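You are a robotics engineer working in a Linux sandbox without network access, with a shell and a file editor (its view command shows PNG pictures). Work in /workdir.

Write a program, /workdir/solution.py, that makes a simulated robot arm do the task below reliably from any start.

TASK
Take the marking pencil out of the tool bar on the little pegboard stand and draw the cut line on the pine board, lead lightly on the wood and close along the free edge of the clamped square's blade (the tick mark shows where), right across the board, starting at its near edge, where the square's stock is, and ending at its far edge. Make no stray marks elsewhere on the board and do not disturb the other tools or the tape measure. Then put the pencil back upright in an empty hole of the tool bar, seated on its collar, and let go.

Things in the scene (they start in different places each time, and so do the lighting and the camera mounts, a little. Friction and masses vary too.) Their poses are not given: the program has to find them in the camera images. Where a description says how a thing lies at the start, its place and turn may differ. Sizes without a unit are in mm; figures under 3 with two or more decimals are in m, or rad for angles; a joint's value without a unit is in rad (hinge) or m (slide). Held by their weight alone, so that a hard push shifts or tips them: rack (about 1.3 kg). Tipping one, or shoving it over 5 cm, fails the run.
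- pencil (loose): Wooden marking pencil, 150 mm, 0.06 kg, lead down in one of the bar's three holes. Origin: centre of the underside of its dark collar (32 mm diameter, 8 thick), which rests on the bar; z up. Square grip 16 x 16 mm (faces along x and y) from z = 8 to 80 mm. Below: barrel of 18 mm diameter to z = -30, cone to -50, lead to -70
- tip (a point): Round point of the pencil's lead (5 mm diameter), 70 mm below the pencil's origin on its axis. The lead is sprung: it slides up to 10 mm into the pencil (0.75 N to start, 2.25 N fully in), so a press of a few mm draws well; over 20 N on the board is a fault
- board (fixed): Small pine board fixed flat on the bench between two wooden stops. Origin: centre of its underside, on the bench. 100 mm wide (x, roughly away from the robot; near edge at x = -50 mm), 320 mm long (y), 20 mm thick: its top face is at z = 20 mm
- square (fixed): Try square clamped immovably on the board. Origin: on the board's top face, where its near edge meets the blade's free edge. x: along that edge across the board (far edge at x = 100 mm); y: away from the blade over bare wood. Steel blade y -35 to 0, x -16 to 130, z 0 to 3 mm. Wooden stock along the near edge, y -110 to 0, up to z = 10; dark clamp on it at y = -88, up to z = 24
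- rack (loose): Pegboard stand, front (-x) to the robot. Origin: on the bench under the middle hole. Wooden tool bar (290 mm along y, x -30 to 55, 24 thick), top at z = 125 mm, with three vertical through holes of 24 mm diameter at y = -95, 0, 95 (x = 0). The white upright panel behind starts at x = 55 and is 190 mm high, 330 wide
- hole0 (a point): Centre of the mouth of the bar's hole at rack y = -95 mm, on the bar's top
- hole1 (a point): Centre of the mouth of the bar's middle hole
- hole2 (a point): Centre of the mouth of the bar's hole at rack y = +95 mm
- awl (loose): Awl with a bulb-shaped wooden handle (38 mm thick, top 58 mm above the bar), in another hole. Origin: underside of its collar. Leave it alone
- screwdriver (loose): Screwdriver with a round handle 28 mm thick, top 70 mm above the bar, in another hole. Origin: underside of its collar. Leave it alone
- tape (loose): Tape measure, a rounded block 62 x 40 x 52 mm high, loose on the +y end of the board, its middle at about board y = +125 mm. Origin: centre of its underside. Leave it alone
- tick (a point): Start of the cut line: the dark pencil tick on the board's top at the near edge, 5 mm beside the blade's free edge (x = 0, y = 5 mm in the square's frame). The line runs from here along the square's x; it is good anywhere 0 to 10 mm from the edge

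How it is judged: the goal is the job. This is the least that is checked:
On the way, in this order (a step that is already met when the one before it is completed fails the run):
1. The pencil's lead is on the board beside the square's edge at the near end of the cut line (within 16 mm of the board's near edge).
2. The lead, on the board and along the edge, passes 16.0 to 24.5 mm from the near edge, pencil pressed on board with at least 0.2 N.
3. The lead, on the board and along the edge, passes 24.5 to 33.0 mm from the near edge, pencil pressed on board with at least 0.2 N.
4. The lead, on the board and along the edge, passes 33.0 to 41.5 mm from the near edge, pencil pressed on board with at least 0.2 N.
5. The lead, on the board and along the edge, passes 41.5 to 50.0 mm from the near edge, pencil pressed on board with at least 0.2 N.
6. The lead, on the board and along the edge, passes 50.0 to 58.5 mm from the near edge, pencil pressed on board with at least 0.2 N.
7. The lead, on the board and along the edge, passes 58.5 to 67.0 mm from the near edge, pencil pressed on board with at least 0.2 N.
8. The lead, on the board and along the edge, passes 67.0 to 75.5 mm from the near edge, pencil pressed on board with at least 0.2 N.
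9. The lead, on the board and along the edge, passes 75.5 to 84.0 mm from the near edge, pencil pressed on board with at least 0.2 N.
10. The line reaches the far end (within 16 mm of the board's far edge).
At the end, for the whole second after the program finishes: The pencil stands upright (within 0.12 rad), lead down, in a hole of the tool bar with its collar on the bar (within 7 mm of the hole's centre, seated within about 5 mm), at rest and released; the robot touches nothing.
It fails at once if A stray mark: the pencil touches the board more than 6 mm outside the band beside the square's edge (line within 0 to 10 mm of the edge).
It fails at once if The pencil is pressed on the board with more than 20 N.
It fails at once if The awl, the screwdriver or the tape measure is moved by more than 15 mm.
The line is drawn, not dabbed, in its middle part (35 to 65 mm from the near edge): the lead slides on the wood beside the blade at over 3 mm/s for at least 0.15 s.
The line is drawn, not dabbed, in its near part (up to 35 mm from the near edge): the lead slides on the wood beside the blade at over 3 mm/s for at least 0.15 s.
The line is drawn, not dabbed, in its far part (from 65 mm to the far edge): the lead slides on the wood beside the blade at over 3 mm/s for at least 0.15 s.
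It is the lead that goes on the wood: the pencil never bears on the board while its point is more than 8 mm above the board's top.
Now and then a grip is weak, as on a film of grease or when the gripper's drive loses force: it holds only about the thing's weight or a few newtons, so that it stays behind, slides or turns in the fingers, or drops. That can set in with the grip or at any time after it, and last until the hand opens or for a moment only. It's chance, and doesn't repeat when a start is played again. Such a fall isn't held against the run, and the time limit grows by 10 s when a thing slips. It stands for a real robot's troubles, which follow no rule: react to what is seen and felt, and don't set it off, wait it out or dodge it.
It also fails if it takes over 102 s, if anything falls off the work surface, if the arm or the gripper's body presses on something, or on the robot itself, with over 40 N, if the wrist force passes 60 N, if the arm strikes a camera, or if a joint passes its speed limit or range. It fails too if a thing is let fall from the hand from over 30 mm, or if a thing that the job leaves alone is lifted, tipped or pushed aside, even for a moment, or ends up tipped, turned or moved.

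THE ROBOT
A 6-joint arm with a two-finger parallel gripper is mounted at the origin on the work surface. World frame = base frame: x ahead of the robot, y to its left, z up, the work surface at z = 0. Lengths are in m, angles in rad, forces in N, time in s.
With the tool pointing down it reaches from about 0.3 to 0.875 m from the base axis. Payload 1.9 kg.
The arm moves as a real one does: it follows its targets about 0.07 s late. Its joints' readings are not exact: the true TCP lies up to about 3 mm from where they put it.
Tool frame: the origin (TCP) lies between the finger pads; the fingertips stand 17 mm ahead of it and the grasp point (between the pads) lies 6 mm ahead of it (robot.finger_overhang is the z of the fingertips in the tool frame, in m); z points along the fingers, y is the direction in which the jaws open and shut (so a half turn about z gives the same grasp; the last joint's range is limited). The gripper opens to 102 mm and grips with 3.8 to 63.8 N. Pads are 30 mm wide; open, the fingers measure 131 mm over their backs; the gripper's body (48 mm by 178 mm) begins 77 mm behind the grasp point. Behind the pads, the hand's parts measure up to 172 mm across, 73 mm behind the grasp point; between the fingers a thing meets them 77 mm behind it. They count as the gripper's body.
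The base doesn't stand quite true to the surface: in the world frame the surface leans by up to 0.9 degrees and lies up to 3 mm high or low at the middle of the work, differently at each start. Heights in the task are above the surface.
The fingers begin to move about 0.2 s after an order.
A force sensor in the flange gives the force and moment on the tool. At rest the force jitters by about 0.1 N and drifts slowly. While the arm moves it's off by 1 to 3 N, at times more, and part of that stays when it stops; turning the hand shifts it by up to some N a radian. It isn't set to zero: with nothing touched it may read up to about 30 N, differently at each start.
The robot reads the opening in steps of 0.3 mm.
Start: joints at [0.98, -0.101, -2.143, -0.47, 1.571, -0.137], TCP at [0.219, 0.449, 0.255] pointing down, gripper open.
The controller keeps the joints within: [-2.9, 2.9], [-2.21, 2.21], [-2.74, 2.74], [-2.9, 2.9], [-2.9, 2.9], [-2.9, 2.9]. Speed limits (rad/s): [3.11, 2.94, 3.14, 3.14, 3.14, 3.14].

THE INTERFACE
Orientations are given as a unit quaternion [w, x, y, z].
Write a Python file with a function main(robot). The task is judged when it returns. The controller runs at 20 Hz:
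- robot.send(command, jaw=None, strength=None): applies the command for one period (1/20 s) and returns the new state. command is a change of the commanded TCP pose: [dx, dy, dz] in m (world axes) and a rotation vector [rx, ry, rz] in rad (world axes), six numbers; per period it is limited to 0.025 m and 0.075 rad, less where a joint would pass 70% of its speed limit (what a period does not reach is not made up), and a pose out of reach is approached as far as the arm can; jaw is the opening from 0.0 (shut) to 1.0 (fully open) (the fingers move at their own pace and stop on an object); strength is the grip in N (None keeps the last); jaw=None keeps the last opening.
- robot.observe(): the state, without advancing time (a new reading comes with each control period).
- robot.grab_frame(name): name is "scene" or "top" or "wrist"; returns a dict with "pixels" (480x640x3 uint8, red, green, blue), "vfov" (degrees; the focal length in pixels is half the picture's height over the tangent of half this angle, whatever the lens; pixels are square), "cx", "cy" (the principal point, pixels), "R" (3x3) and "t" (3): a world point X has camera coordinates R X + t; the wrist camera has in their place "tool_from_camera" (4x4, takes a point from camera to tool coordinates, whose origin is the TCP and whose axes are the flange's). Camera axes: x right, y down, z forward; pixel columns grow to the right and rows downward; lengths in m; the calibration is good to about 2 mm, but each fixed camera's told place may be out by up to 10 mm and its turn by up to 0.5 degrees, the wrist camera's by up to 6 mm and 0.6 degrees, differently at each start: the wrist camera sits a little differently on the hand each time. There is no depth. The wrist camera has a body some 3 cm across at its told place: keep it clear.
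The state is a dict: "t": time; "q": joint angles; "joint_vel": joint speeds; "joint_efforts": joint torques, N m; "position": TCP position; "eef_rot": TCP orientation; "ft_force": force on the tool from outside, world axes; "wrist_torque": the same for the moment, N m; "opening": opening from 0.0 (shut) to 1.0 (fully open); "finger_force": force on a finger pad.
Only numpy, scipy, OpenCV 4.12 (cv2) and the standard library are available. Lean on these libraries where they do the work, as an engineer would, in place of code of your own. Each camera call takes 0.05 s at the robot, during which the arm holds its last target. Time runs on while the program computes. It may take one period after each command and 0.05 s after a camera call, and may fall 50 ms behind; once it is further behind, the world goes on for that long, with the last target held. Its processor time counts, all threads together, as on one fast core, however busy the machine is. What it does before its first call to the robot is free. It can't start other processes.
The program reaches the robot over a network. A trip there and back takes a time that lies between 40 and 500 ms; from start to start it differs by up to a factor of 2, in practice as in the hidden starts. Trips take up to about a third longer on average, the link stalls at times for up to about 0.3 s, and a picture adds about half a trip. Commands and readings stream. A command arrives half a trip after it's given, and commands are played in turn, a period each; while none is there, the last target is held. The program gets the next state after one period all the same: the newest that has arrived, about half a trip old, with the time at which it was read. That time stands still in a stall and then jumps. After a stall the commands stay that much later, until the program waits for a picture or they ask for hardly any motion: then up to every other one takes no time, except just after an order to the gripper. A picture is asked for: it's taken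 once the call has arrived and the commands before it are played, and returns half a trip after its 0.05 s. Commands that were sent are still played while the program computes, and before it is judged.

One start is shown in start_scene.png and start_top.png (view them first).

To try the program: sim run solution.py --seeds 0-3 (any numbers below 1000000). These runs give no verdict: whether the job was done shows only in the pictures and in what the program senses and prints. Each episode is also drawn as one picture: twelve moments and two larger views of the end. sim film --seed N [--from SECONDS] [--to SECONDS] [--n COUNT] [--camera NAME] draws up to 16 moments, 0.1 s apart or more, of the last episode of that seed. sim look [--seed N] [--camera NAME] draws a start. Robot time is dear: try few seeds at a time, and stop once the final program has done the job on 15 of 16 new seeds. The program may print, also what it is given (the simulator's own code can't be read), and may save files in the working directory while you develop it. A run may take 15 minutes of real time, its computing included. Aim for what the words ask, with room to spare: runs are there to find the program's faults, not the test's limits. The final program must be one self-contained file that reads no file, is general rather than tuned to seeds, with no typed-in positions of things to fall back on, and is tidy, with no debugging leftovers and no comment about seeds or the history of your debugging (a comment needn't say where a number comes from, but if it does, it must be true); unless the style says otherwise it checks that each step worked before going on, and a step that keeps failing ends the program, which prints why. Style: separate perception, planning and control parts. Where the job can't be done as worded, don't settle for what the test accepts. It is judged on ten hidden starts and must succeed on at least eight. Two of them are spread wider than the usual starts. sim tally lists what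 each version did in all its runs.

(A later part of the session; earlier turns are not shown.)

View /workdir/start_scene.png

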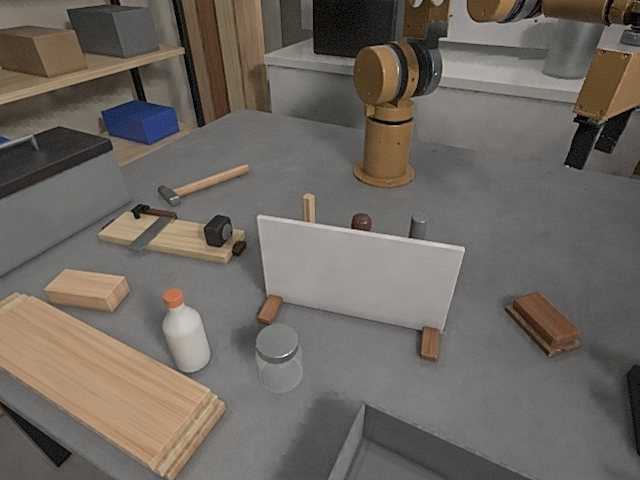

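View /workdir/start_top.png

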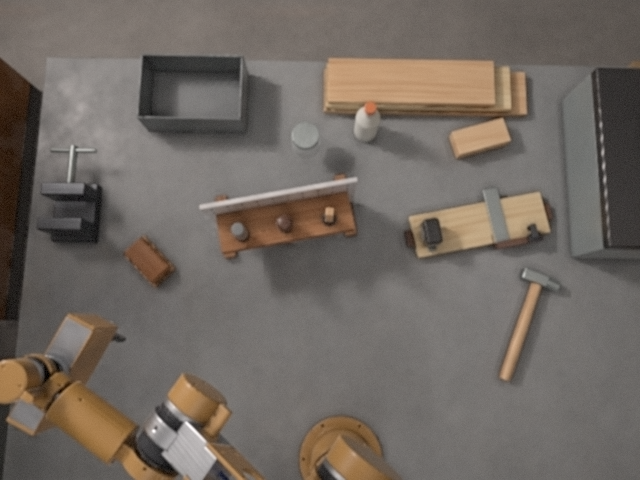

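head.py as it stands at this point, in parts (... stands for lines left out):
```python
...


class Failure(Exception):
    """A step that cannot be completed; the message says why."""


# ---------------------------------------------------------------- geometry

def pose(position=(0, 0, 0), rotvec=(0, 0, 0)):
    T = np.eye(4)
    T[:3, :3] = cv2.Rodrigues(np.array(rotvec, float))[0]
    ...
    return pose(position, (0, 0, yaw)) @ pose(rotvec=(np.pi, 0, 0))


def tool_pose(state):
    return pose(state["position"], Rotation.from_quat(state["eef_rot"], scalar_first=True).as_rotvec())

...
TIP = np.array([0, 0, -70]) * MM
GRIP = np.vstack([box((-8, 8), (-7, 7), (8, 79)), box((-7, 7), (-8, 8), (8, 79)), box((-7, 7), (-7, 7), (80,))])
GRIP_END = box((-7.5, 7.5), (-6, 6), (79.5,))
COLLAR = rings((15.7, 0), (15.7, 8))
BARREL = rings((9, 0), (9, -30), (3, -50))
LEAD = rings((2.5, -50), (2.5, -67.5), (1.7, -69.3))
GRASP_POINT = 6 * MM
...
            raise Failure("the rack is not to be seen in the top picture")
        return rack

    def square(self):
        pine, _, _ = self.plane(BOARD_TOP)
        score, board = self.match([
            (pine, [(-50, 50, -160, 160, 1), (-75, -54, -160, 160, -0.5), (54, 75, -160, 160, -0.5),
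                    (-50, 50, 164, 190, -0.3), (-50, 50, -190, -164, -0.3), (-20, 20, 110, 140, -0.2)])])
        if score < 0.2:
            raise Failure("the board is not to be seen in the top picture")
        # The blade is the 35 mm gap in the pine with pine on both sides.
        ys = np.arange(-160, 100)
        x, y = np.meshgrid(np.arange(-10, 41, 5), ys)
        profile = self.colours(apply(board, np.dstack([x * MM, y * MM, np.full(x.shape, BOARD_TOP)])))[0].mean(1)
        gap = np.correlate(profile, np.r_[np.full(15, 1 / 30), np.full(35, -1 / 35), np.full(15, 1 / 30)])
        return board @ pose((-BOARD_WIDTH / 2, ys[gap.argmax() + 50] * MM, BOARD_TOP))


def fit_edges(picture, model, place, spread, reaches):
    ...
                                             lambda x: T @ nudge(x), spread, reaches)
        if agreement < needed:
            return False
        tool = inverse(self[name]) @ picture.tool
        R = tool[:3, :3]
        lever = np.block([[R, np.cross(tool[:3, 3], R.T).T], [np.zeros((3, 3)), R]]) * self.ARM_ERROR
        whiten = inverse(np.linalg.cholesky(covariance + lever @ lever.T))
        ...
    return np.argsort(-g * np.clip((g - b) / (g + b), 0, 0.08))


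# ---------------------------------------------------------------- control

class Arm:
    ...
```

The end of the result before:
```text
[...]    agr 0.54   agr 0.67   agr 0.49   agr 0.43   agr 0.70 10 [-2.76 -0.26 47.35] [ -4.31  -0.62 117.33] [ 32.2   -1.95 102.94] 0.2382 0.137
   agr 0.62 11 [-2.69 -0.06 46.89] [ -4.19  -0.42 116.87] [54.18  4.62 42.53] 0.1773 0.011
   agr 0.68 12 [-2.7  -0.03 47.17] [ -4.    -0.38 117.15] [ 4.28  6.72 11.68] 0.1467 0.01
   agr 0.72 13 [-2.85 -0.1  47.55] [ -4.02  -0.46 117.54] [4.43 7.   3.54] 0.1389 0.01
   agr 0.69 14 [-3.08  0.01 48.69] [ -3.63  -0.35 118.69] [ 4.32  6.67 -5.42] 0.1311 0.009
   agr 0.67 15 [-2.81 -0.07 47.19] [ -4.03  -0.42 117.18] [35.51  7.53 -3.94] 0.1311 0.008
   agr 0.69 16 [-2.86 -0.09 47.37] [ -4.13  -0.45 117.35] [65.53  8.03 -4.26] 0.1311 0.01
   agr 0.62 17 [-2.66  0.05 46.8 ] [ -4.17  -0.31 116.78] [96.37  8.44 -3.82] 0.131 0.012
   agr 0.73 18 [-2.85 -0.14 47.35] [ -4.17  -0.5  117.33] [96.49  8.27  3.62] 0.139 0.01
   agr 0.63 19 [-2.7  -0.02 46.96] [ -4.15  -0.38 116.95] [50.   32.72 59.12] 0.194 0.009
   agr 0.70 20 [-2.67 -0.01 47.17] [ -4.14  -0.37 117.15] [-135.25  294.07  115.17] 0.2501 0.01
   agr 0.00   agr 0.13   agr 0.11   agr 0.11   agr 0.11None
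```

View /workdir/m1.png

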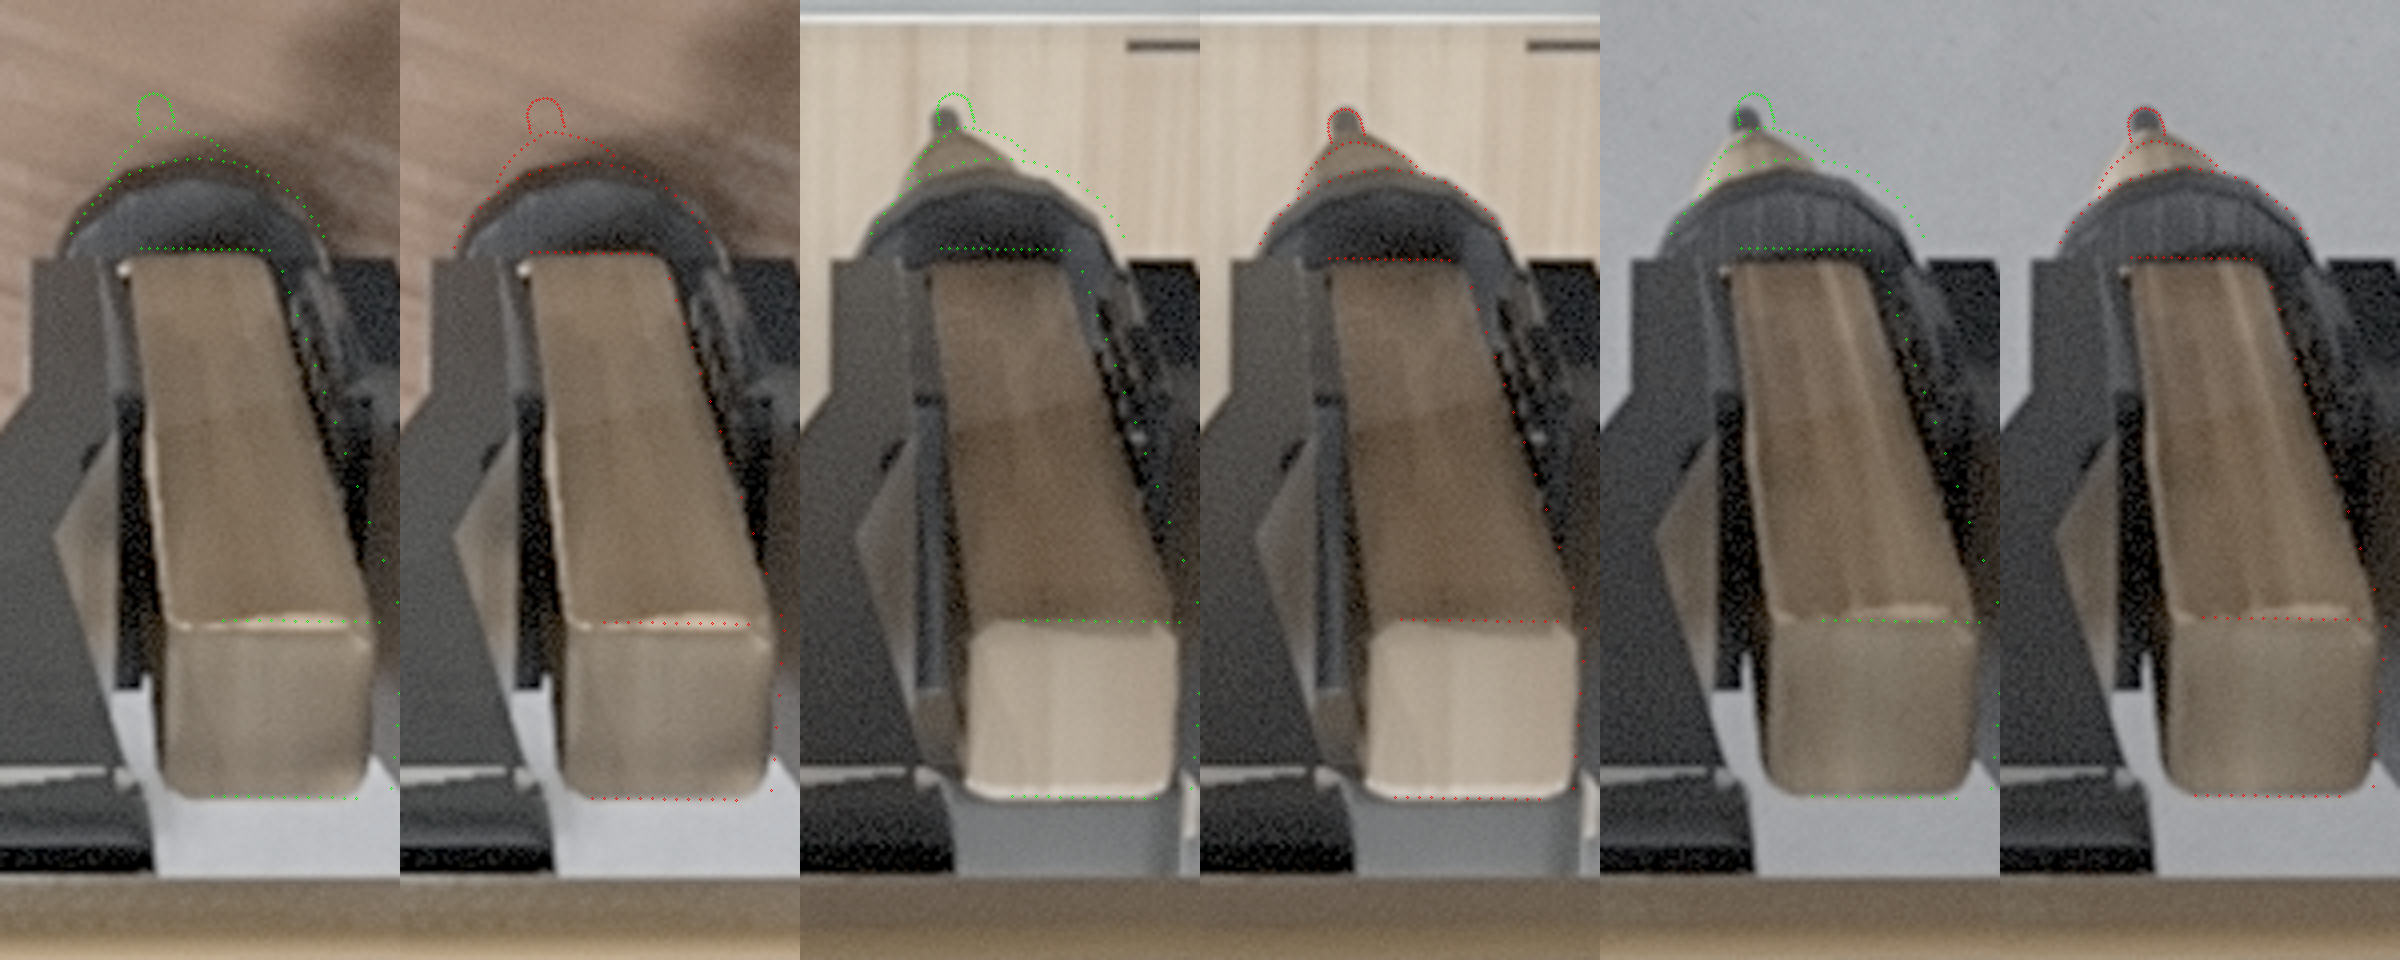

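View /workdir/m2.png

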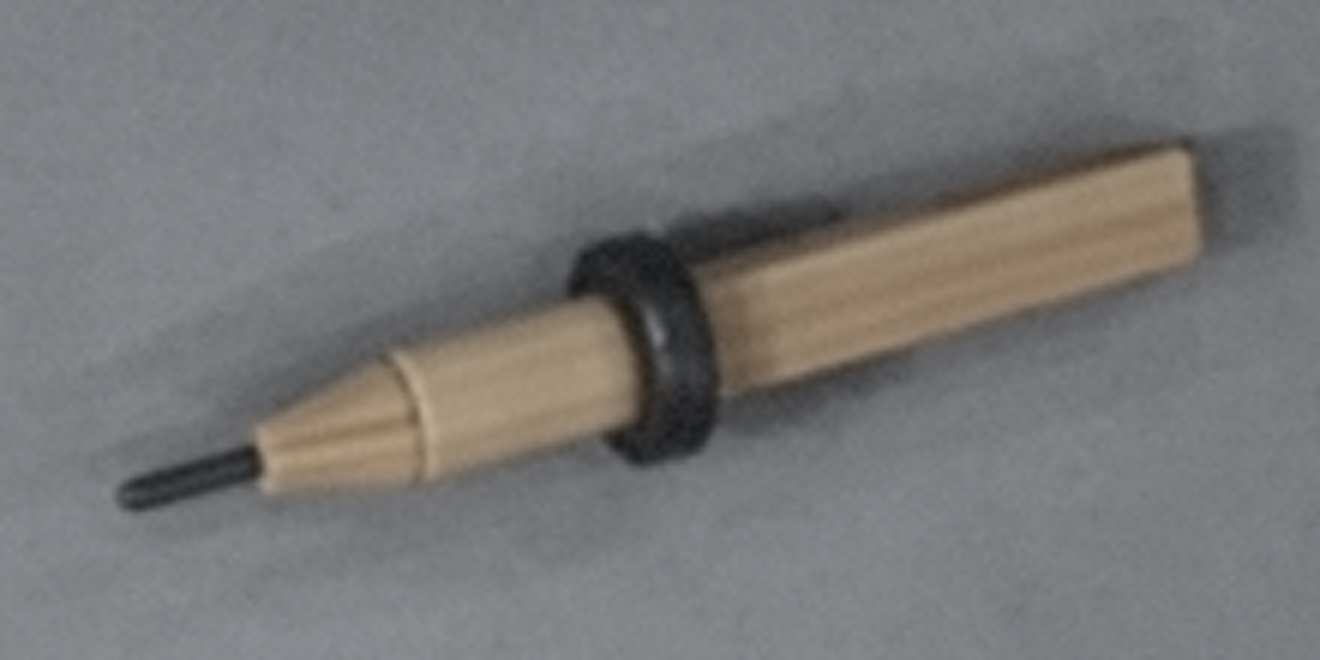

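```bash
cd /workdir; python3 - <<'E'
s=open('head.py').read()
s=s.replace('COLLAR = rings((15.7, 0), (15.7, 8))','COLLAR = rings((14.9, 0), (15.7, 0.8), (15.7, 7.2), (14.9, 8))').replace('(9, -30), (3, -50))','(9, -30), (4, -50))')
s=s.replace('''        tool = inverse(self[name]) @ picture.tool
''','''        if name in ("pencil", "fallen"):
            covariance[5, 5] += 0.03 ** 2    # the grip's rounded corners blur its turn
        tool = inverse(self[name]) @ picture.tool
''')
s=s.replace('''    """A step that cannot be completed; the message says why."""
''','''    """A step that cannot be completed; the message says why."""


class Dropped(Exception):
    """The pencil has left the hand."""
''')
s=s.replace('''def tool_pose(state):''','''def azimuth(point):
    return np.arctan2(point[1], point[0])


def swing(a, b):
    """The least rotation that takes unit vector a to unit vector b."""
    return Rotation.align_vectors([b], [a])[0].as_rotvec()


def tool_pose(state):''')
s=s.replace('''        # The blade is the 35''','''        # The blade is the 35''').replace('''    def square(self):
        pine''','''    def board_and_square(self):
        pine''').replace('''        return board @ pose((-BOARD_WIDTH / 2, ys[gap.argmax() + 50] * MM, BOARD_TOP))
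''','''        return board, board @ pose((-BOARD_WIDTH / 2, ys[gap.argmax() + 50] * MM, BOARD_TOP))

    def bare_bench(self, points):
        """Whether the bench looks empty at all the points."""
        colours = self.picture.sample(self.picture.project(self.picture.from_world, points)) / self.grey
        return bool(np.all(np.ptp(colours, axis=-1) < 0.2 * colours.max(-1)) and colours.min() > 0.45)

    def new_dark_spot(self, later):
        """Where a later picture has darkened most, as under the pencil's collar; None if nowhere."""
        x, y = np.meshgrid(np.arange(0.1, 0.95, 2 * MM), np.arange(-0.75, 0.75, 2 * MM), indexing="ij")
        points = np.dstack([x, y, np.full_like(x, 20 * MM)])
        uv = later.project(later.from_world, points)
        before, after = (cv2.GaussianBlur(p.sample(uv)[..., 0], (0, 0), 1.5) + 25 for p in (self.picture, later))
        darkening = np.log(before / after) * within(np.ones(later.rgb.shape[:2], bool), uv)
        darkening -= np.median(darkening)
        spot = np.unravel_index(darkening.argmax(), darkening.shape)
        return points[spot] if darkening[spot] > 0.15 else None
''')
s=s[:s.index('# ---------------------------------------------------------------- control')]
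s+='''def seen_on_plane(camera, point, plane):
    """Where the line of sight through a point meets a frame's z = 0, in that frame."""
    eye, point = apply(inverse(plane), [camera[:3, 3], point])
    return eye + (point - eye) * eye[2] / (eye[2] - point[2])


def contact_height(samples):
    """Height at which (height, upward force) samples show the lead's spring set in; None if nowhere."""
    heights, forces = np.array(sorted(set(samples))).T
    if len(heights) < 12:
        return None
    steps = np.correlate(forces, np.repeat([0.2, -0.2], 5))
    return heights[steps.argmax() + 4:steps.argmax() + 6].mean() if steps.max() > 0.6 else None


# ---------------------------------------------------------------- control

def coordinates(T):
    """Position, lean and yaw of a tool pose; the yaw is counted so that it never winds up the wrist."""
    lean = swing(-UP, T[:3, 2])
    facing = azimuth(T[:3, 3])
    return np.r_[T[:3, 3], lean[:2], facing + wrap(yaw_of(pose(rotvec=-lean) @ T) - facing)]


def from_coordinates(c):
    return pose(c[:3], (c[3], c[4], 0)) @ hand_down((0, 0, 0), c[5])


class Arm:
    """Streams smooth moves to the robot and keeps track of the commanded pose."""

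    PERIOD = 0.05
    YAW_RATE, LEAN_RATE = 1.3, 0.7

    def __init__(self, robot):
        self.robot = robot
        self.state = robot.observe()
        self.target = tool_pose(self.state)
        self.carrying = False
        self.trace = []

    @property
    def gap(self):
        return self.state["opening"] * JAW_SPAN

    def step(self, T, **grip):
        command = np.r_[T[:3, 3] - self.target[:3, 3], rotvec_of(T @ inverse(self.target))]
        self.target = T
        self.state = self.robot.send(command, **grip)
        self.trace.append(self.state)

    def check_load(self):
        if self.carrying and self.gap < 8 * MM:
            self.carrying = False
            raise Dropped()

    def wait(self, seconds):
        for _ in range(round(seconds / self.PERIOD)):
            self.step(self.target)

    def settle(self, tolerance=2 * MM):
        """Wait until the arm rests at its target; False if it does not get there."""
        for _ in range(30):
            self.step(self.target)
            actual = tool_pose(self.state)
            if (np.linalg.norm(actual[:3, 3] - self.target[:3, 3]) < tolerance
                    and np.linalg.norm(rotvec_of(inverse(actual) @ self.target)) < 0.01
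                    and abs(self.state["joint_vel"]).max() < 0.02):
                return True
        return False

    def move(self, *goals, speed=0.35, accel=0.8, guard=None):
        """Move through the goals, rounding the corners; False if stopped by a force over guard N."""
        here, force = coordinates(self.target), self.state["ft_force"]
        legs = np.diff([here] + [coordinates(goal) for goal in goals], axis=0)
        lengths = np.linalg.norm(legs[:, :3], axis=1)
        turning = np.hypot(np.linalg.norm(legs[:, 3:5], axis=1) / self.LEAN_RATE, legs[:, 5] / self.YAW_RATE)
        times = np.maximum(np.maximum(lengths / speed, turning), 0.1)
        ramp = max((np.pi / 2 * lengths / times / accel).max(), (0.45 * turning / times).max(), 0.1)
        if ramp > times.sum():
            stretch = np.sqrt(ramp / times.sum())
            times, ramp = times * stretch, ramp / stretch
        counts = np.ceil(times / self.PERIOD).astype(int)
        pulse = np.sin(np.linspace(0, np.pi, int(np.ceil(ramp / self.PERIOD)) + 2)[1:-1])
        increments = np.repeat(legs / counts[:, None], counts, axis=0)
        self.trace = []
        for c in here + np.cumsum([np.convolve(column, pulse / pulse.sum()) for column in increments.T], axis=1).T:
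            self.step(from_coordinates(c))
            if guard and np.linalg.norm(self.state["ft_force"] - force) > guard:
                self.move(tool_pose(self.state), speed=0.1)
                return False
        return True

    def travel(self, *goals, **limits):
        """Move through free space and come to rest at the last goal."""
        self.move(*goals, **limits)
        for _ in range(2):
            if self.settle():
                return self.check_load()
            self.target = tool_pose(self.state)    # the controller has cut the move short
            self.move(goals[-1], speed=0.1)
        raise Failure("the arm does not get to where it is sent")

    def jaws(self, gap, strength=None):
        self.step(self.target, jaw=gap / JAW_SPAN, strength=strength)

    def await_jaws(self, least, most):
        """Wait for the fingers to stop with a gap in the given range; False if they do not."""
        steady = 0
        for _ in range(30):
            before = self.gap
            self.step(self.target)
            steady = steady + 1 if least < self.gap < most and abs(self.gap - before) < 0.4 * MM else 0
            if steady == 3:
                return True
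        return False

    def picture(self, camera="wrist"):
        frame = self.robot.grab_frame(camera)
        self.state = self.robot.observe()
        self.check_load()
        return Picture(frame, self.state)


# ---------------------------------------------------------------- planning

GRASP_HEIGHT = 40 * MM      # of the pads' middle above the pencil's origin
GRIP_FORCE = 40.0
OPEN_GAP = 36 * MM
LINE_START, LINE_END, LINE_OFFSET = 2.5 * MM, 98.5 * MM, 5 * MM    # in the square's frame
PRESS = 4.5 * MM            # of the lead's 10 mm of travel
SAFE_HEIGHT = 0.30          # of the TCP: the empty hand clears everything
PARK_GAP = 80 * MM


def arm_joints(tool):
    """Centres of the wrist's two pitch-link ends; None if the pose is near a limit of the arm.

    The link lengths were fitted to the arm's own joint and pose readings.
    """
    shoulder, upper, fore, offset, link, hand = 0.287, 0.3561, 0.3591, 0.0683, 0.2112, 0.223
    wrist = apply(tool, -hand * UP)
    heading = azimuth(wrist) - np.arcsin(min(offset / np.hypot(*wrist[:2]), 1))
    out, side = (pose(rotvec=heading * UP)[:3, i] for i in (0, 1))
    along = np.cross(tool[:3, 2], side)
    if np.linalg.norm(along) < 0.45:
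        return None
    along /= np.linalg.norm(along)
    joint = wrist - link * along
    r, z = joint @ out, joint[2] - shoulder
    span = np.hypot(r, z)
    if r < 0.1 or not 0.17 < span < 0.99 * (upper + fore):
        return None
    elbow = np.arccos((span ** 2 - upper ** 2 - fore ** 2) / (2 * upper * fore))
    lift = np.arctan2(r, z) - np.arctan2(fore * np.sin(elbow), upper + fore * np.cos(elbow))
    pitch = np.arctan2(along @ out, along[2]) - lift - elbow
    twist = np.arccos(np.clip(tool[:3, 0] @ along, -1, 1))
    return None if abs(lift) > 2.0 or abs(pitch) > 2.0 or twist > 2.7 else np.array([wrist, joint])


class Workspace:
    """The known obstacles as boxes, for choosing among hand poses."""

    HAND = np.vstack([box((-15, 15), (-30, -18, 18, 30), (17,)),
                      box((-15, 15), (-46, 46), (-30, -50)),
                      box((-24, 0, 24), np.linspace(-89, 89, 9), (-71, -95, -130, -170)),
                      box((65, 105), (-40, 0), (-134, -174))])
    LINK_RADIUS = 55 * MM

    def __init__(self, rack, board, hole):
        self.bench = board
        self.boxes = [(rack, (-45, -155, 0), (65, 155, 125)), (rack, (55, -165, 0), (65, 165, 190)),
                      (rack, (-50, -155, 0), (125, 155, 15)),
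                      (board, (-50, -175, 0), (50, 175, 20)), (board, (-45, 92, 0), (45, 158, 74)),
                      (board, (-72, -165, 0), (-25, 60, 44)), (np.eye(4), (-70, -70, 0), (70, 70, 300))]
        self.boxes += [(rack @ pose(centre), (-19, -19, 0), (19, 19, 71))
                       for index, centre in enumerate(HOLES) if index != hole]

    def distance(self, points):
        """How far each point is from the nearest box (negative inside)."""
        gaps = []
        for frame, low, high in self.boxes:
            local = apply(inverse(frame), points)
            outside = np.maximum(np.array(low) * MM - local, local - np.array(high) * MM)
            gaps.append(np.linalg.norm(np.maximum(outside, 0), axis=1) + np.minimum(outside.max(1), 0))
        return np.min(gaps, axis=0)

    def clearance(self, *tools):
        """The least room around the hand and wrist at the poses; -inf if one is out of reach."""
        least = np.inf
        for tool in tools:
            joints = arm_joints(tool)
            if joints is None:
                return -np.inf
            links = np.linspace(*joints, 4)
            least = min(least, self.distance(apply(tool, self.HAND)).min(),
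                        min(self.distance(links).min(), links[:, 2].min()) - self.LINK_RADIUS)
        return least


def backed_off(tool, distance):
    return tool @ pose(-distance * UP)


def upright_hand(held, frame, yaw):
    """Tool pose that stands the held pencil upright on a frame's origin, with the hand towards yaw."""
    tool = hand_down((0, 0, 0), yaw)
    tool = pose(rotvec=swing((tool @ held)[:3, 2], frame[:3, 2])) @ tool
    return shifted(tool, frame[:3, 3] - (tool @ held)[:3, 3])


def plan_pickup(space, pencil, rack_yaw):
    """Grasp of the standing pencil across two of its faces, with the jaws clear of the panel."""
    def merit(tool):
        return min(space.clearance(tool), 5 * MM) - MM * abs(wrap(yaw_of(tool) - rack_yaw))

    point = apply(pencil, (GRASP_HEIGHT + GRASP_POINT) * UP)
    grasp = max((hand_down(point, yaw_of(pencil) + k * np.pi / 2) for k in range(4)), key=merit)
    if space.clearance(grasp) < 0:
        raise Failure("there is no room to grasp the pencil in its hole")
    return grasp


def plan_seating(space, held, hole):
    """The hand's yaw for putting the held pencil into the hole; None if no yaw has room."""
    options = []
    for turn in np.radians(np.arange(-165, 166, 15)):
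        tool = upright_hand(held, hole, yaw_of(hole) + turn)
        room = space.clearance(tool, shifted(tool, 0.12 * UP), backed_off(tool, 0.06))
        options.append((min(room, 10 * MM) - MM * abs(turn), room, yaw_of(hole) + turn))
    _, room, yaw = max(options)
    return yaw if room > 3 * MM else None


def lying_grasp(pencil, floor, lean, roll=0.0, flip=False):
    """Grasp across the lying pencil's grip, with the hand leaning towards its top end."""
    point = apply(pencil, GRASP_HEIGHT * UP)
    tool = hand_down(point, azimuth(-pencil[:3, 2])) @ pose(rotvec=(roll, 0, 0)) @ pose(rotvec=(0, lean, 0))
    tool = backed_off(tool @ pose(rotvec=np.pi * flip * UP), GRASP_POINT)
    lowest = apply(tool, Workspace.HAND[:8])[:, 2].min()
    return shifted(tool, max(floor + 3 * MM - lowest, 0) * UP)


def held_between_pads(tool, pencil):
    """The pencil's pose in the hand once the pads have centred it and squared it up."""
    held = inverse(tool) @ pencil
    axis = held[:3, 2] * [1, 0, 1] / np.hypot(held[0, 2], held[2, 2])
    across = np.array([0.0, -1.0, 0.0])
    held[:3, :3] = np.c_[np.cross(across, axis), across, axis]
    held[1, 3] = 0
    return held


def plan_righting_grasp(space, pencil, floor, hole):
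    """A grasp of the lying pencil so slanted that the arm can stand it in the hole; None if none."""
    for lean in np.radians([55, 50, 45]):
        tool = lying_grasp(pencil, floor, lean)
        if (space.clearance(tool, backed_off(tool, 0.06), shifted(tool, 0.1 * UP)) > 8 * MM
                and plan_seating(space, held_between_pads(tool, pencil), hole) is not None):
            return tool
    return None


def plan_relaying(space, pencil, floor, hole, is_bare):
    """A steep grasp of the lying pencil and where to lay it so that it can be righted; None if none."""
    grasps = [lying_grasp(pencil, floor, np.radians(lean), np.radians(roll), flip)
              for roll in (0, 15, -15) for lean in (0, 20, -20, 35, -35) for flip in (False, True)]
    grasps = [tool for tool in grasps if space.clearance(tool, backed_off(tool, 0.06)) > 3 * MM]
    spots = [pose((r * np.cos(a), r * np.sin(a), 0), (0, 0, a))
             for r in (0.38, 0.42, 0.34) for a in np.arange(-0.9, 0.91, 0.15)]
    spots.sort(key=lambda spot: np.linalg.norm(spot[:2, 3] - pencil[:2, 3]))
    footprint = box((-30, 0, 30), (0,), np.arange(-90, 101, 10))
    for spot in spots:
        bench = apply(space.bench, apply(inverse(space.bench), spot[:3, 3]) * [1, 1, 0])[2]
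        for turn in np.radians([120, -120, 90, -90]):
            laid = turned(pencil, yaw_of(spot) + turn - azimuth(-pencil[:3, 2]))
            laid[:3, 3] = spot[0, 3], spot[1, 3], bench + 16 * MM
            points = apply(lying_pose(laid[:3, 3], yaw_of(spot) + turn), footprint)
            if space.distance(points).min() < 10 * MM or not is_bare(points):
                continue
            for grasp in grasps[:6]:
                release = shifted(laid @ inverse(pencil) @ grasp, 4 * MM * UP)
                if space.clearance(release, backed_off(release, 0.06)) > 8 * MM:
                    if plan_righting_grasp(space, laid, bench, hole) is not None:
                        return grasp, release
                    break
    return None


def lying_pose(position, heading):
    """Pose of a pencil that lies level with its point towards heading."""
    return pose(position, heading * UP) @ pose(rotvec=(0, 0, np.pi / 2)) @ pose(rotvec=(-np.pi / 2, 0, 0))


def viewpoint(point, height, yaw, ahead):
    """Hand pose that has a point ahead of the fingers, on the camera's side."""
    return hand_down((point[0], point[1], height), yaw) @ pose((-ahead, 0, 0))


class Job:
    """The steps of the job, each checked before the next."""

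    def __init__(self, robot):
        self.arm = Arm(robot)
        self.home = self.arm.target
        self.survey = Survey()
        self.overview = self.space = self.hole_index = None
        self.gripped = self.held = None    # pencil in the hand: as last seated there, and as last seen
        self.weak_grip = False
        self.line_drawn = False

    @property
    def hole(self):
        return self.survey["rack"] @ pose(HOLES[self.hole_index])

    def look(self, *path):
        self.arm.travel(*path)
        return self.arm.picture()

    def run(self):
        self.survey_scene()
        for _ in range(3):
            try:
                if not self.line_drawn:
                    self.take_pencil()
                    self.carry_to_board()
                    self.rule_line()
                    self.carry_to_rack()
                    self.put_back()
                if self.find_standing_pencil():
                    return
                print("The pencil is not in its hole.")
            except Dropped:
                print("The pencil has dropped from the hand.")
            self.recover_pencil()
        if not (self.line_drawn and self.find_standing_pencil()):
            raise Failure("the pencil keeps getting lost")

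    # Finding things

    def survey_scene(self):
        survey = self.survey
        self.overview = Overview(self.arm.picture("top"))
        rack, (board, square) = self.overview.rack(), self.overview.board_and_square()
        survey.expect("rack", rack)
        survey.expect("square", square)

        rack_picture = self.measure("rack", viewpoint(rack[:3, 3], 0.28, yaw_of(rack), 0.02))
        hole_order = rank_holes(rack_picture, survey.camera_from_world(rack_picture) @ survey["rack"])

        # Views turned against each other and shifted along the line calibrate the camera's mount.
        view = viewpoint(apply(square, (0.05, -0.01, 0)), 0.19, yaw_of(square), 0.03)
        self.measure("square", shifted(view, 0.07 * UP), view)
        for x in (0.085, 0.015):
            view = viewpoint(apply(survey["square"], (x, 0, 0)), 0.17, self.drawing_yaw(), 0.02)
            if not survey.add("square", self.look(view)):
                raise Failure("the views of the square do not agree")
        board = survey["square"] @ inverse(square) @ board

        for self.hole_index in hole_order:
            if self.find_standing_pencil():
                self.space = Workspace(survey["rack"], board, self.hole_index)
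                return
        raise Failure("the pencil is in none of the holes")

    def measure(self, name, *path):
        """First close look at a thing whose rough pose is known."""
        rough = self.survey[name]
        picture = self.look(*path)
        for turns, radius in (((-2, 0, 2), 30), ((-6, -4, -2, 0, 2, 4, 6), 50)):
            self.survey.expect(name, rough)
            self.survey.align(name, picture, turns, radius, 2)
            if self.survey.add(name, picture, needed=0.55):
                return picture
            picture = self.arm.picture()
        raise Failure(f"the {name} is not where the top picture shows it")

    def find_standing_pencil(self):
        """Look straight down on the hole; True if the pencil stands in it."""
        view = viewpoint(self.hole[:3, 3], 0.26, yaw_of(self.hole), 0.085) @ pose((0, 0.02, 0))
        here = self.arm.target
        rise = [shifted(here, (0.27 - here[2, 3]) * UP)] if here[2, 3] < 0.235 else []
        picture = self.look(*rise, view)
        self.survey.add("rack", picture, (4, 2))
        self.survey.expect("pencil", self.hole)
        self.survey.align("pencil", picture, np.arange(-45, 45, 5), 9, 1)
        return (self.survey.add("pencil", picture, (3, 2), needed=0.5)
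                and np.linalg.norm(self.survey["pencil"][:2, 3] - self.hole[:2, 3]) < 6 * MM)

    # Holding the pencil

    def close_on(self, pencil):
        """Shut the jaws; True if they hold the square grip."""
        self.arm.jaws(0, GRIP_FORCE)
        if not self.arm.await_jaws(13 * MM, 19 * MM):
            return False
        self.gripped = self.held = held_between_pads(tool_pose(self.arm.state), pencil)
        self.arm.carrying, self.weak_grip = True, False
        return True

    def release(self):
        self.arm.carrying = False
        self.arm.jaws(OPEN_GAP, GRIP_FORCE)
        if not self.arm.await_jaws(OPEN_GAP - 4 * MM, JAW_SPAN):
            raise Failure("the gripper does not open")
        self.arm.travel(backed_off(self.arm.target, 0.065), speed=0.15)

    def check_grip(self, press=0.0):
        """See how the pencil sits in the hand, and note any sign of a weak grip; gives the picture."""
        picture = self.arm.picture()
        held = track_held(picture, self.survey.camera_from_tool(picture), self.gripped, press)
        if held is not None:
            self.held = held
            change = apply(inverse(self.gripped) @ held, TIP) - TIP
            if abs(change[2]) > 3 * MM or np.hypot(*change[:2]) > 6 * MM:
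                print(f"The pencil has slipped: its point moved {np.linalg.norm(change) / MM:.0f} mm.")
                self.gripped, self.weak_grip = held, True
        if self.arm.state["finger_force"] < GRIP_FORCE / 2:
            print("The gripper has lost force.")
            self.weak_grip = True
        return picture

    def pencil_in(self, frame):
        return inverse(frame) @ self.arm.target @ self.held

    # At the rack

    def take_pencil(self):
        arm = self.arm
        for _ in range(4):
            grasp = plan_pickup(self.space, self.survey["pencil"], yaw_of(self.hole))
            arm.jaws(OPEN_GAP, GRIP_FORCE)
            self.survey.add("pencil", self.look(backed_off(grasp, 0.065)), (4, 2))
            grasp = plan_pickup(self.space, self.survey["pencil"], yaw_of(grasp))
            arrived = arm.move(grasp, speed=0.08, accel=0.3, guard=8)
            arm.settle(MM)
            if arrived and self.close_on(self.survey["pencil"]):
                self.survey.forget("pencil")
                if self.lift_out():
                    return
                self.put_back()
            else:
                self.release()
            if not self.find_standing_pencil():
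                raise Dropped()
        raise Failure("the pencil cannot be lifted out of its hole")

    def lift_out(self):
        """Draw the pencil out of its hole; False if it does not stay put in the fingers."""
        for rise in (15 * MM, 80 * MM):
            self.arm.travel(shifted(self.arm.target, rise * self.hole[:3, 2]), speed=0.1, accel=0.4)
            self.check_grip()
            if self.weak_grip:
                return False
        return True

    def over_hole(self, yaw, height):
        """Hand pose with the collar at a height above the pencil's hole."""
        return upright_hand(self.held, self.hole @ pose(height * UP), yaw)

    def put_back(self):
        """Lower the pencil into the hole below it, seat it and let go."""
        arm = self.arm
        yaw = coordinates(arm.target)[5]
        for _ in range(3):
            if self.pencil_in(self.hole)[2, 3] > 80 * MM:
                arm.travel(self.over_hole(yaw, 84 * MM), speed=0.12, accel=0.4)
                self.survey.add("rack", self.check_grip(), (4, 2))
                arm.move(self.over_hole(yaw, 82 * MM), speed=0.05, accel=0.3)
            if arm.move(self.over_hole(yaw, 4 * MM), speed=0.045, accel=0.3, guard=7):
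                # Held lightly, the pencil gives way in the fingers once its collar meets the bar.
                arm.jaws(0, 5.0)
                arm.wait(0.25)
                arm.move(self.over_hole(yaw, -MM), speed=0.01, accel=0.2, guard=4)
                return self.release()
            self.check_grip()
            if self.pencil_in(self.hole)[2, 3] < 10 * MM:
                return self.release()
            arm.travel(shifted(arm.target, (100 * MM - self.pencil_in(self.hole)[2, 3]) * UP), speed=0.08)
            self.check_grip()
        raise Failure("the pencil does not go into its hole")

    # Between rack and board

    def past_rack(self):
        """Waypoints from the hole to the board, in front of the other tools."""
        rack = self.survey["rack"]
        start, goal = HOLES[self.hole_index], apply(inverse(rack), self.survey["square"][:3, 3])
        ys = [start[1]] + ([-0.15] if goal[0] > -0.085 else [])
        yaws = np.linspace(yaw_of(rack), self.drawing_yaw(), len(ys) + 2)
        return [upright_hand(self.held, rack @ pose((-0.085, y, BAR_TOP + 0.1)), yaw) for y, yaw in zip(ys, yaws)]

    def carry_to_board(self):
        self.arm.travel(*self.past_rack(), self.on_line(LINE_START, 0.1), self.on_line(LINE_START, 0.05), accel=0.7)
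        self.check_grip()

    def carry_to_rack(self):
        yaw = plan_seating(self.space, self.held, self.hole)
        if yaw is None:
            raise Failure("there is no room to put the pencil back")
        self.arm.travel(self.on_line(LINE_END - 0.03, 0.11), *self.past_rack()[::-1], self.over_hole(yaw, 0.11),
                        accel=0.7)
        self.check_grip()

    # At the board

    def drawing_yaw(self):
        """Jaws along the line, so that the lead's drag cannot turn the pencil between the pads."""
        return yaw_of(self.survey["square"]) - np.pi / 2

    def on_line(self, x, height, y=LINE_OFFSET):
        """Hand pose with the unpressed point at a place in the square's frame."""
        return upright_hand(self.held, self.survey["square"] @ pose((x, y, height) - TIP), self.drawing_yaw())

    def tip_place(self):
        return apply(self.pencil_in(self.survey["square"]), TIP)

    def raise_by(self, distance, **limits):
        return self.arm.move(shifted(self.arm.target, distance * self.survey["square"][:3, 2]), **limits)

    def feel_along(self, distance):
        """Creep up or down; gives samples of the point's height over the board and the upward force."""
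        start = self.tip_place()[2]
        self.raise_by(distance, speed=0.005, accel=0.2, guard=6)
        self.arm.settle(0.7 * MM)
        from_world = inverse(self.survey["square"])
        samples = [(apply(from_world @ tool_pose(state) @ self.held, TIP)[2], state["ft_force"][2])
                   for state in self.arm.trace]
        return [sample for sample in samples if abs(sample[0] - start) > 0.3 * MM]

    def touch_down(self):
        """Press the lead on the start of the line; gives the height at which it was felt, or None."""
        arm = self.arm
        arm.travel(self.on_line(LINE_START, 12 * MM), speed=0.1, accel=0.3)
        self.survey.add("square", self.check_grip(), (4, 2))
        arm.move(self.on_line(LINE_START, 5 * MM), speed=0.03, accel=0.2)
        arm.settle(0.7 * MM)
        samples = []
        for depth in (9.5 * MM, 3.5 * MM):
            samples += self.feel_along(-depth)
            contact = contact_height(samples)
            if contact is not None:
                self.raise_by(contact - PRESS - self.tip_place()[2], speed=0.01, accel=0.2)
                return contact
        return None

    def stroke(self):
        """Draw the pressed lead along the blade, steering by sight; False if it has to break off."""
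        arm, reached = self.arm, LINE_START
        height = self.tip_place()[2]
        for x in np.linspace(LINE_START, LINE_END, 5)[1:]:
            arm.settle()
            picture = self.check_grip(PRESS)
            self.survey.add("square", picture, (4, 2))
            square = self.survey["square"]
            seen = seen_on_plane(inverse(self.survey.camera_from_world(picture)),
                                 apply(picture.tool @ self.held, TIP + PRESS * UP), square)
            if self.weak_grip or abs(seen[1] - LINE_OFFSET) > 4 * MM:
                return False
            step = square[:3, :3] @ (x - seen[0], LINE_OFFSET - seen[1], 0)
            if not arm.move(shifted(arm.target, step), speed=0.025, accel=0.15, guard=6):
                return False
        arm.settle()
        return True

    def regrip(self):
        """Stand the pencil on the line and take hold of it anew."""
        arm = self.arm
        x, y, z = self.tip_place()
        if not (0 < x < BOARD_WIDTH and 2 * MM < y < 10 * MM and self.pencil_in(self.survey["square"])[2, 2] > 0.997):
            return
        print("Taking a new grip with the pencil standing on the line.")
        self.raise_by(-2 * MM - z, speed=0.03, accel=0.2, guard=5)
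        arm.settle()
        arm.jaws(22 * MM, GRIP_FORCE)
        arm.wait(0.05)
        arm.jaws(0, GRIP_FORCE)
        arm.wait(0.5)
        self.check_grip()

    def lift_off(self):
        """Raise the point clear of the board, with a new grip if the old one is weak."""
        for _ in range(3):
            if self.weak_grip:
                self.regrip()
            self.weak_grip = False
            self.raise_by(max(10 * MM - self.tip_place()[2], 0), speed=0.04, accel=0.2)
            self.arm.settle()
            self.check_grip()
            if not self.weak_grip:
                return
        raise Failure("the pencil keeps slipping in the fingers")

    def rule_line(self):
        for _ in range(4):
            contact = self.touch_down()
            if contact is not None and self.stroke():
                # Feeling the spring let go at the far end shows that the lead was still on the wood.
                self.line_drawn = contact_height(self.feel_along(PRESS + 3.5 * MM)) is not None
            else:
                self.check_grip(PRESS)
            self.lift_off()
            if self.line_drawn:
                return
            print("The line is not complete; starting it again.")
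        raise Failure("the line cannot be drawn")

    # After a fall

    def recover_pencil(self):
        """Get a dropped pencil back into its hole."""
        arm = self.arm
        self.survey.forget("pencil")
        arm.jaws(PARK_GAP, GRIP_FORCE)
        for _ in range(3):
            arm.travel(*self.route(self.home), speed=0.45, accel=1.2)
            spot = self.overview.new_dark_spot(arm.picture("top"))
            near_hole = spot is None or np.linalg.norm(spot[:2] - self.hole[:2, 3]) < 0.08
            if near_hole and self.find_standing_pencil():
                return
            try:
                if spot is not None and self.right_pencil(spot) and self.find_standing_pencil():
                    return
            except Dropped:
                print("The pencil has dropped again.")
            arm.jaws(PARK_GAP, GRIP_FORCE)
        raise Failure("the dropped pencil cannot be recovered")

    def route(self, goal, height=SAFE_HEIGHT):
        """Waypoints to a goal: up, across with the hand upright, and down."""
        ends = [coordinates(T) for T in (self.arm.target, goal)]
        if np.linalg.norm(ends[0][:2] - ends[1][:2]) < 0.1 and min(c[2] for c in ends) < 0.18:
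            height = 0.18
        across = [hand_down((c[0], c[1], max(c[2], height)), c[5]) for c in ends]
        return across + [goal]

    def find_fallen_pencil(self, spot):
        """Pose of the pencil lying near a spot and the height of what it lies on; None if not seen."""
        survey = self.survey
        local = apply(inverse(self.space.bench), spot)
        on_board = abs(local[0]) < BOARD_WIDTH / 2 and abs(local[1]) < 0.16
        spot = apply(self.space.bench, (local[0], local[1], 16 * MM + BOARD_TOP * on_board))
        view = viewpoint(spot, 0.2, azimuth(spot), 0.04)
        view[:2, 3] *= max(1, 0.34 / np.hypot(*view[:2, 3]))
        while self.space.clearance(view) < 30 * MM and view[2, 3] < SAFE_HEIGHT:
            view = shifted(view, 25 * MM * UP)
        picture = self.look(*self.route(view))
        survey.expect("fallen", lying_pose(spot, 0))
        survey.align("fallen", picture, np.arange(0, 360, 4), 30, 3)
        survey.align("fallen", picture, np.arange(-4, 5), 4, 1)
        if not survey.add("fallen", picture, (5, 3, 2), needed=0.3):
            return None
        survey.add("fallen", self.look(shifted(view, 0.07 * view[:3, 0])), (8, 4, 2), needed=0.3)
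        pencil = survey["fallen"]
        survey.forget("fallen")
        return pencil, max(apply(pencil, COLLAR)[:, 2].min(), spot[2] - 16 * MM - BOARD_TOP * on_board)

    def grasp_fallen(self, grasp, pencil):
        arm = self.arm
        arm.jaws(OPEN_GAP + 8 * MM, GRIP_FORCE)
        arm.travel(*self.route(backed_off(grasp, 0.06)))
        arrived = arm.move(grasp, speed=0.06, accel=0.3, guard=7)
        arm.settle(MM)
        if arrived and self.close_on(pencil):
            arm.travel(shifted(arm.target, 0.04 * UP), speed=0.1, accel=0.4)
            return True
        self.release()
        return False

    def right_pencil(self, spot):
        """Pick up the pencil lying near a spot and stand it in its hole; False if that fails."""
        arm = self.arm
        for _ in range(3):
            found = self.find_fallen_pencil(spot)
            if found is None:
                return False
            pencil, floor = found
            spot = pencil[:3, 3]
            grasp = plan_righting_grasp(self.space, pencil, floor, self.hole)
            if grasp is None:
                plan = plan_relaying(self.space, pencil, floor, self.hole, self.overview.bare_bench)
                if plan is None:
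                    raise Failure("the dropped pencil lies where the hand cannot take it")
                if self.grasp_fallen(plan[0], pencil):
                    arm.travel(*self.route(shifted(plan[1], 0.03 * UP)))
                    arm.move(plan[1], speed=0.04, accel=0.3, guard=5)
                    spot = (arm.target @ self.held)[:3, 3]
                    self.release()
            elif self.grasp_fallen(grasp, pencil):
                self.check_grip()
                yaw = plan_seating(self.space, self.held, self.hole)
                if yaw is None:
                    raise Failure("there is no room to put the pencil back")
                arm.travel(*self.route(self.over_hole(yaw, 0.12), SAFE_HEIGHT + 0.02))
                self.check_grip()
                self.put_back()
                return True
        return False


def main(robot):
    job = Job(robot)
    try:
        job.run()
        print("Done: the line is drawn and the pencil is back in its hole.")
    except Failure as failure:
        print(f"Stopped: {failure}.")
'''
open('solution.py','w').write(s)
E
cat > dbg.py <<'E'

# ---- development tracing
np.set_printoptions(suppress=True,linewidth=170,precision=1)
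_J=[]; _AG=[0]
_fe=fit_edges
def fit_edges(*a):
    r=_fe(*a); _AG.append(round(float(r[2]),2)); return r
def _wrapm(cls,name,after=None):
    f=getattr(cls,name)
    def g(self,*a,**k):
        if cls is Job and not _J: _J.append(self)
        n=len(_AG); r=f(self,*a,**k)
        print('%5.1f %s'%(_J[0].arm.state['t'],name),after(self,r,a) if after else '',_AG[n:] if name in('check_grip','add') else '')
        return r
    setattr(cls,name,g)
for _n in ('survey_scene','take_pencil','put_back','regrip','recover_pencil'): _wrapm(Job,_n)
for _n in ('find_standing_pencil',): _wrapm(Job,_n,lambda s,r,a:(bool(r),int(s.hole_index),(inverse(s.hole)@s.survey['pencil'])[:3,3]*1e3,s.survey.correction['mount']*1e3,_AG[-2:]))
_wrapm(Job,'check_grip',lambda s,r,a:(apply(s.held,TIP)*1e3,round(s.arm.state['finger_force'])))
_wrapm(Job,'find_fallen_pencil',lambda s,r,a:None if r is None else (r[0][:3,3]*1e3,r[0][:3,2]*100,round(r[1]*1e3,1),_AG[-2:]))
_wrapm(Job,'grasp_fallen',lambda s,r,a:(r,np.degrees(coordinates(a[0])[3:])))
_ch=contact_height
def contact_height(sm):
    r=_ch(sm); h,f=np.array(sorted(set(sm))).T; st=np.correlate(f,np.repeat([.2,-.2],5))
    print('      contact',None if r is None else round(r*1e3,1),'step %.2f'%st.max(),'other %.2f'%max([v for i,v in enumerate(st) if abs(i-st.argmax())>4]+[0])); return r
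_sp=seen_on_plane
def seen_on_plane(*a):
    r=_sp(*a); print('      seen',r[:2]*1e3,_AG[-1]); return r
E
cat solution.py dbg.py rec.py > dev.py; sim run dev.py --seeds 8-10
```

```text
seed 8: ran (49.58 s, 0.88 s of it while the program computed)
  peaks (forces smoothed over 0.04 s; joint_speed as a share of its limit): {'wrist_N': 1.42, 'joint_speed': 0.43}
  printed:
     12.1 find_standing_pencil (True, 1, array([-0.2, -0.1,  0. ]), array([ 0.8,  2.6, -0. ,  3.7,  5.8,  3.8]), [0.92, 0.9]) 
     12.1 survey_scene  
     16.6 check_grip (array([ -3.4,  -0.1, 118.5]), 40) [0.56, 0.56, 0.56, 0.4, 0.36]
     18.3 check_grip (array([ -2.8,   0.2, 119. ]), 40) [0.66]
     18.3 take_pencil  
     21.6 check_grip (array([ -2.4,   0.2, 119. ]), 40) [0.8]
     23.0 check_grip (array([ -2.4,   0.2, 119. ]), 40) [0.79]
          contact -2.2 step 0.77 other 0.50
     28.0 check_grip (array([ -2.1,   0.2, 118.9]), 40) [0.73]
          seen [2.7 4.5] 1.0
     29.6 check_grip (array([ -1.7,   0.2, 118.3]), 40) [0.64]
          seen [26.6  4.9] 1.0
     31.3 check_grip (array([ -2. ,   0.3, 119. ]), 40) [0.72]
          seen [50.3  5.1] 1.0
     32.9 check_grip (array([ -2. ,   0.4, 119.2]), 40) [0.73]
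          seen [74.5  4.8] 1.0
          contact -2.5 step 0.71 other 0.57
     37.0 check_grip (array([ -2.3,   0.4, 118.6]), 40) [0.65]
     40.7 check_grip (array([ -2.7,   0.4, 118.5]), 40) [0.65]
     41.8 check_grip (array([ -2.4,   0.4, 119.1]), 40) [0.58, 0.7, 0.6, 0.57, 0.7]
     46.6 put_back  
     48.1 find_standing_pencil (True, 1, array([1.5, 0.5, 0.1]), array([ 1.1,  2.9, -0.1,  6.2,  4.5,  4. ]), [0.93, 0.84]) 
    Done: the line is drawn and the pencil is back in its hole.
    saved data/r_14160532130.pkl
seed 9: ran (57.13 s, 0.99 s of it while the program computed)
  peaks (forces smoothed over 0.04 s; joint_speed as a share of its limit): {'wrist_N': 1.19, 'joint_speed': 0.42}
  printed:
     11.8 find_standing_pencil (True, 1, array([-0.2, -0.1, -0.1]), array([-1.4, -1.6, -0.6,  2.4,  2.9,  8.7]), [0.99, 0.87]) 
     11.8 survey_scene  
    The gripper has lost force.
     16.5 check_grip (array([ -3.5,  -0. , 116.9]), 7) [0.51, 0.52, 0.53, 0.51, 0.44]
     19.7 put_back  
     21.4 find_standing_pencil (True, 1, array([1.4, 0.1, 0.1]), array([-1.4, -1.7, -0.4,  2.2,  2.9,  8.9]), [0.99, 0.92]) 
     26.1 check_grip (array([ -3.6,  -0.1, 116.8]), 40) [0.54, 0.54, 0.55, 0.54, 0.29]
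     27.9 check_grip (array([ -2.8,   0.2, 118.5]), 40) [0.65]
     27.9 take_pencil  
     31.0 check_grip (array([ -2.6,   0.2, 118.1]), 40) [0.72]
     32.3 check_grip (array([ -2.7,   0.2, 118. ]), 40) [0.67]
          contact -0.0 step 0.70 other 0.37
     35.6 check_grip (array([ -2.3,   0.2, 118.6]), 40) [0.69]
          seen [2.6 4.5] 1.0
     37.3 check_grip (array([ -2.1,   0.4, 118.7]), 40) [0.7]
          seen [26.3  4.9] 1.0
     39.0 check_grip (array([ -1.4,   0.3, 117.1]), 40) [0.69]
          seen [50.5  4.8] 1.0
     40.7 check_grip (array([ -2.1,   0.5, 118.9]), 40) [0.71]
          seen [74.4  5. ] 1.0
          contact -1.8 step 1.48 other 0.23
     44.8 check_grip (array([ -1.7,   0.3, 117.1]), 40) [0.65]
     48.1 check_grip (array([ -2.5,   0.5, 118.4]), 40) [0.72]
     49.3 check_grip (array([ -2.5,   0.5, 118.4]), 40) [0.73]
     54.1 put_back  
     55.6 find_standing_pencil (True, 1, array([1.6, 0.4, 0.1]), array([-0.8, -1.3, -0.1,  4.6,  0.4,  9.3]), [0.99, 0.91]) 
    Done: the line is drawn and the pencil is back in its hole.
    saved data/r_14175409403.pkl
seed 10: ran (81.05 s, 1.12 s of it while the program computed)
  peaks (forces smoothed over 0.04 s; joint_speed as a share of its limit): {'wrist_N': 2.44, 'joint_speed': 0.43}
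  printed:
     11.4 find_standing_pencil (True, 1, array([-0. , -0.6,  0.1]), array([-1.2,  1.5, -0.8, -1.5,  5.2,  8. ]), [1.0, 0.89]) 
     11.4 survey_scene  
    The pencil has slipped: its point moved 4 mm.
     16.0 check_grip (array([ -3.4,  -0.7, 119.4]), 40) [0.6, 0.46, 0.37, 0.36, 0.38]
     19.1 put_back  
     20.5 find_standing_pencil (True, 1, array([2.2, 0.9, 0.2]), array([-1.2,  1.5, -0.7, -1.4,  5. ,  7.6]), [1.0, 0.87]) 
     25.0 check_grip (array([ -4.2,  -1.1, 116.5]), 40) [0.53, 0.41, 0.45, 0.36, 0.59]
    The pencil has slipped: its point moved 4 mm.
     26.8 check_grip (array([ -3.2,  -0.6, 119.5]), 40) [0.7]
     27.7 check_grip (array([ -3.5,  -0.5, 120.5]), 40) [0.77]
     32.3 put_back  
     33.9 find_standing_pencil (True, 1, array([2.2, 1.4, 0.2]), array([ 0.7,  3.1, -0.7, -3.3,  5.2,  9.2]), [1.0, 0.89]) 
     38.5 check_grip (array([ -3.8,  -0.8, 118.7]), 40) [0.61]
     40.1 check_grip (array([ -3.2,  -0.6, 119.3]), 40) [0.72]
     40.1 take_pencil  
     43.2 check_grip (array([ -2.7,  -0.6, 118.8]), 40) [0.73]
     44.5 check_grip (array([ -2.9,  -0.4, 118.4]), 40) [0.69]
          contact -2.1 step 0.73 other 0.42
     48.0 check_grip (array([ -1.1,   0.2, 117.8]), 40) [0.69]
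          seen [1.9 2.9] 1.0
    The pencil has slipped: its point moved 4 mm.
     49.6 check_grip (array([ -1.8,   0.6, 119.9]), 40) [0.6, 0.7, 0.59, 0.51, 0.56]
          seen [26.2  5.3] 1.0
     50.0 check_grip (array([ -2. ,   0.8, 120.8]), 40) [0.7]
    Taking a new grip with the pencil standing on the line.
    The pencil has slipped: its point moved 3 mm.
    The gripper has lost force.
     51.5 check_grip (array([ -2.3,   0.5, 123.3]), 14) [0.7]
     51.5 regrip  
    The gripper has lost force.
     52.6 check_grip (array([ -1.8,   0.4, 123.4]), 14) [0.72]
    Taking a new grip with the pencil standing on the line.
     54.3 check_grip (array([ -2.2,   0.5, 124.3]), 40) [0.71]
     54.3 regrip  
     55.4 check_grip (array([ -2.1,   0.4, 124.2]), 40) [0.72]
    The line is not complete; starting it again.
     56.5 check_grip (array([ -2.1,   0.5, 124.6]), 40) [0.8]
          contact -2.5 step 0.86 other 0.17
     60.1 check_grip (array([ -1.8,   0.5, 124.5]), 40) [0.77]
          seen [2.7 4.1] 1.0
     61.8 check_grip (array([ -1.7,   0.5, 124.4]), 40) [0.7]
          seen [26.4  5.1] 1.0
     63.4 check_grip (array([ -1.9,   0.6, 124.8]), 40) [0.66]
          seen [50.5  5. ] 1.0
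     65.1 check_grip (array([ -1.9,   0.5, 124.7]), 40) [0.72]
          seen [74.6  4.9] 1.0
          contact -3.0 step 0.83 other 0.34
     69.2 check_grip (array([ -1.9,   0.5, 124. ]), 40) [0.75]
     72.5 check_grip (array([ -2.6,   0.6, 124.5]), 40) [0.79]
     73.6 check_grip (array([ -2.2,   0.6, 124.9]), 40) [0.78]
     78.2 put_back  
     79.5 find_standing_pencil (True, 1, array([1.8, 0.2, 0.2]), array([ 2.7,  5.2, -0.6, -0.7,  4.5,  8.9]), [1.0, 0.95]) 
    Done: the line is drawn and the pencil is back in its hole.
    saved data/r_14195488328.pkl
seed 8 drawn, picture: /workdir/pics/film_8_8.png
seed 9 drawn, picture: /workdir/pics/film_8_9.png
seed 10 drawn, picture: /workdir/pics/film_8_10.png
3 run
```

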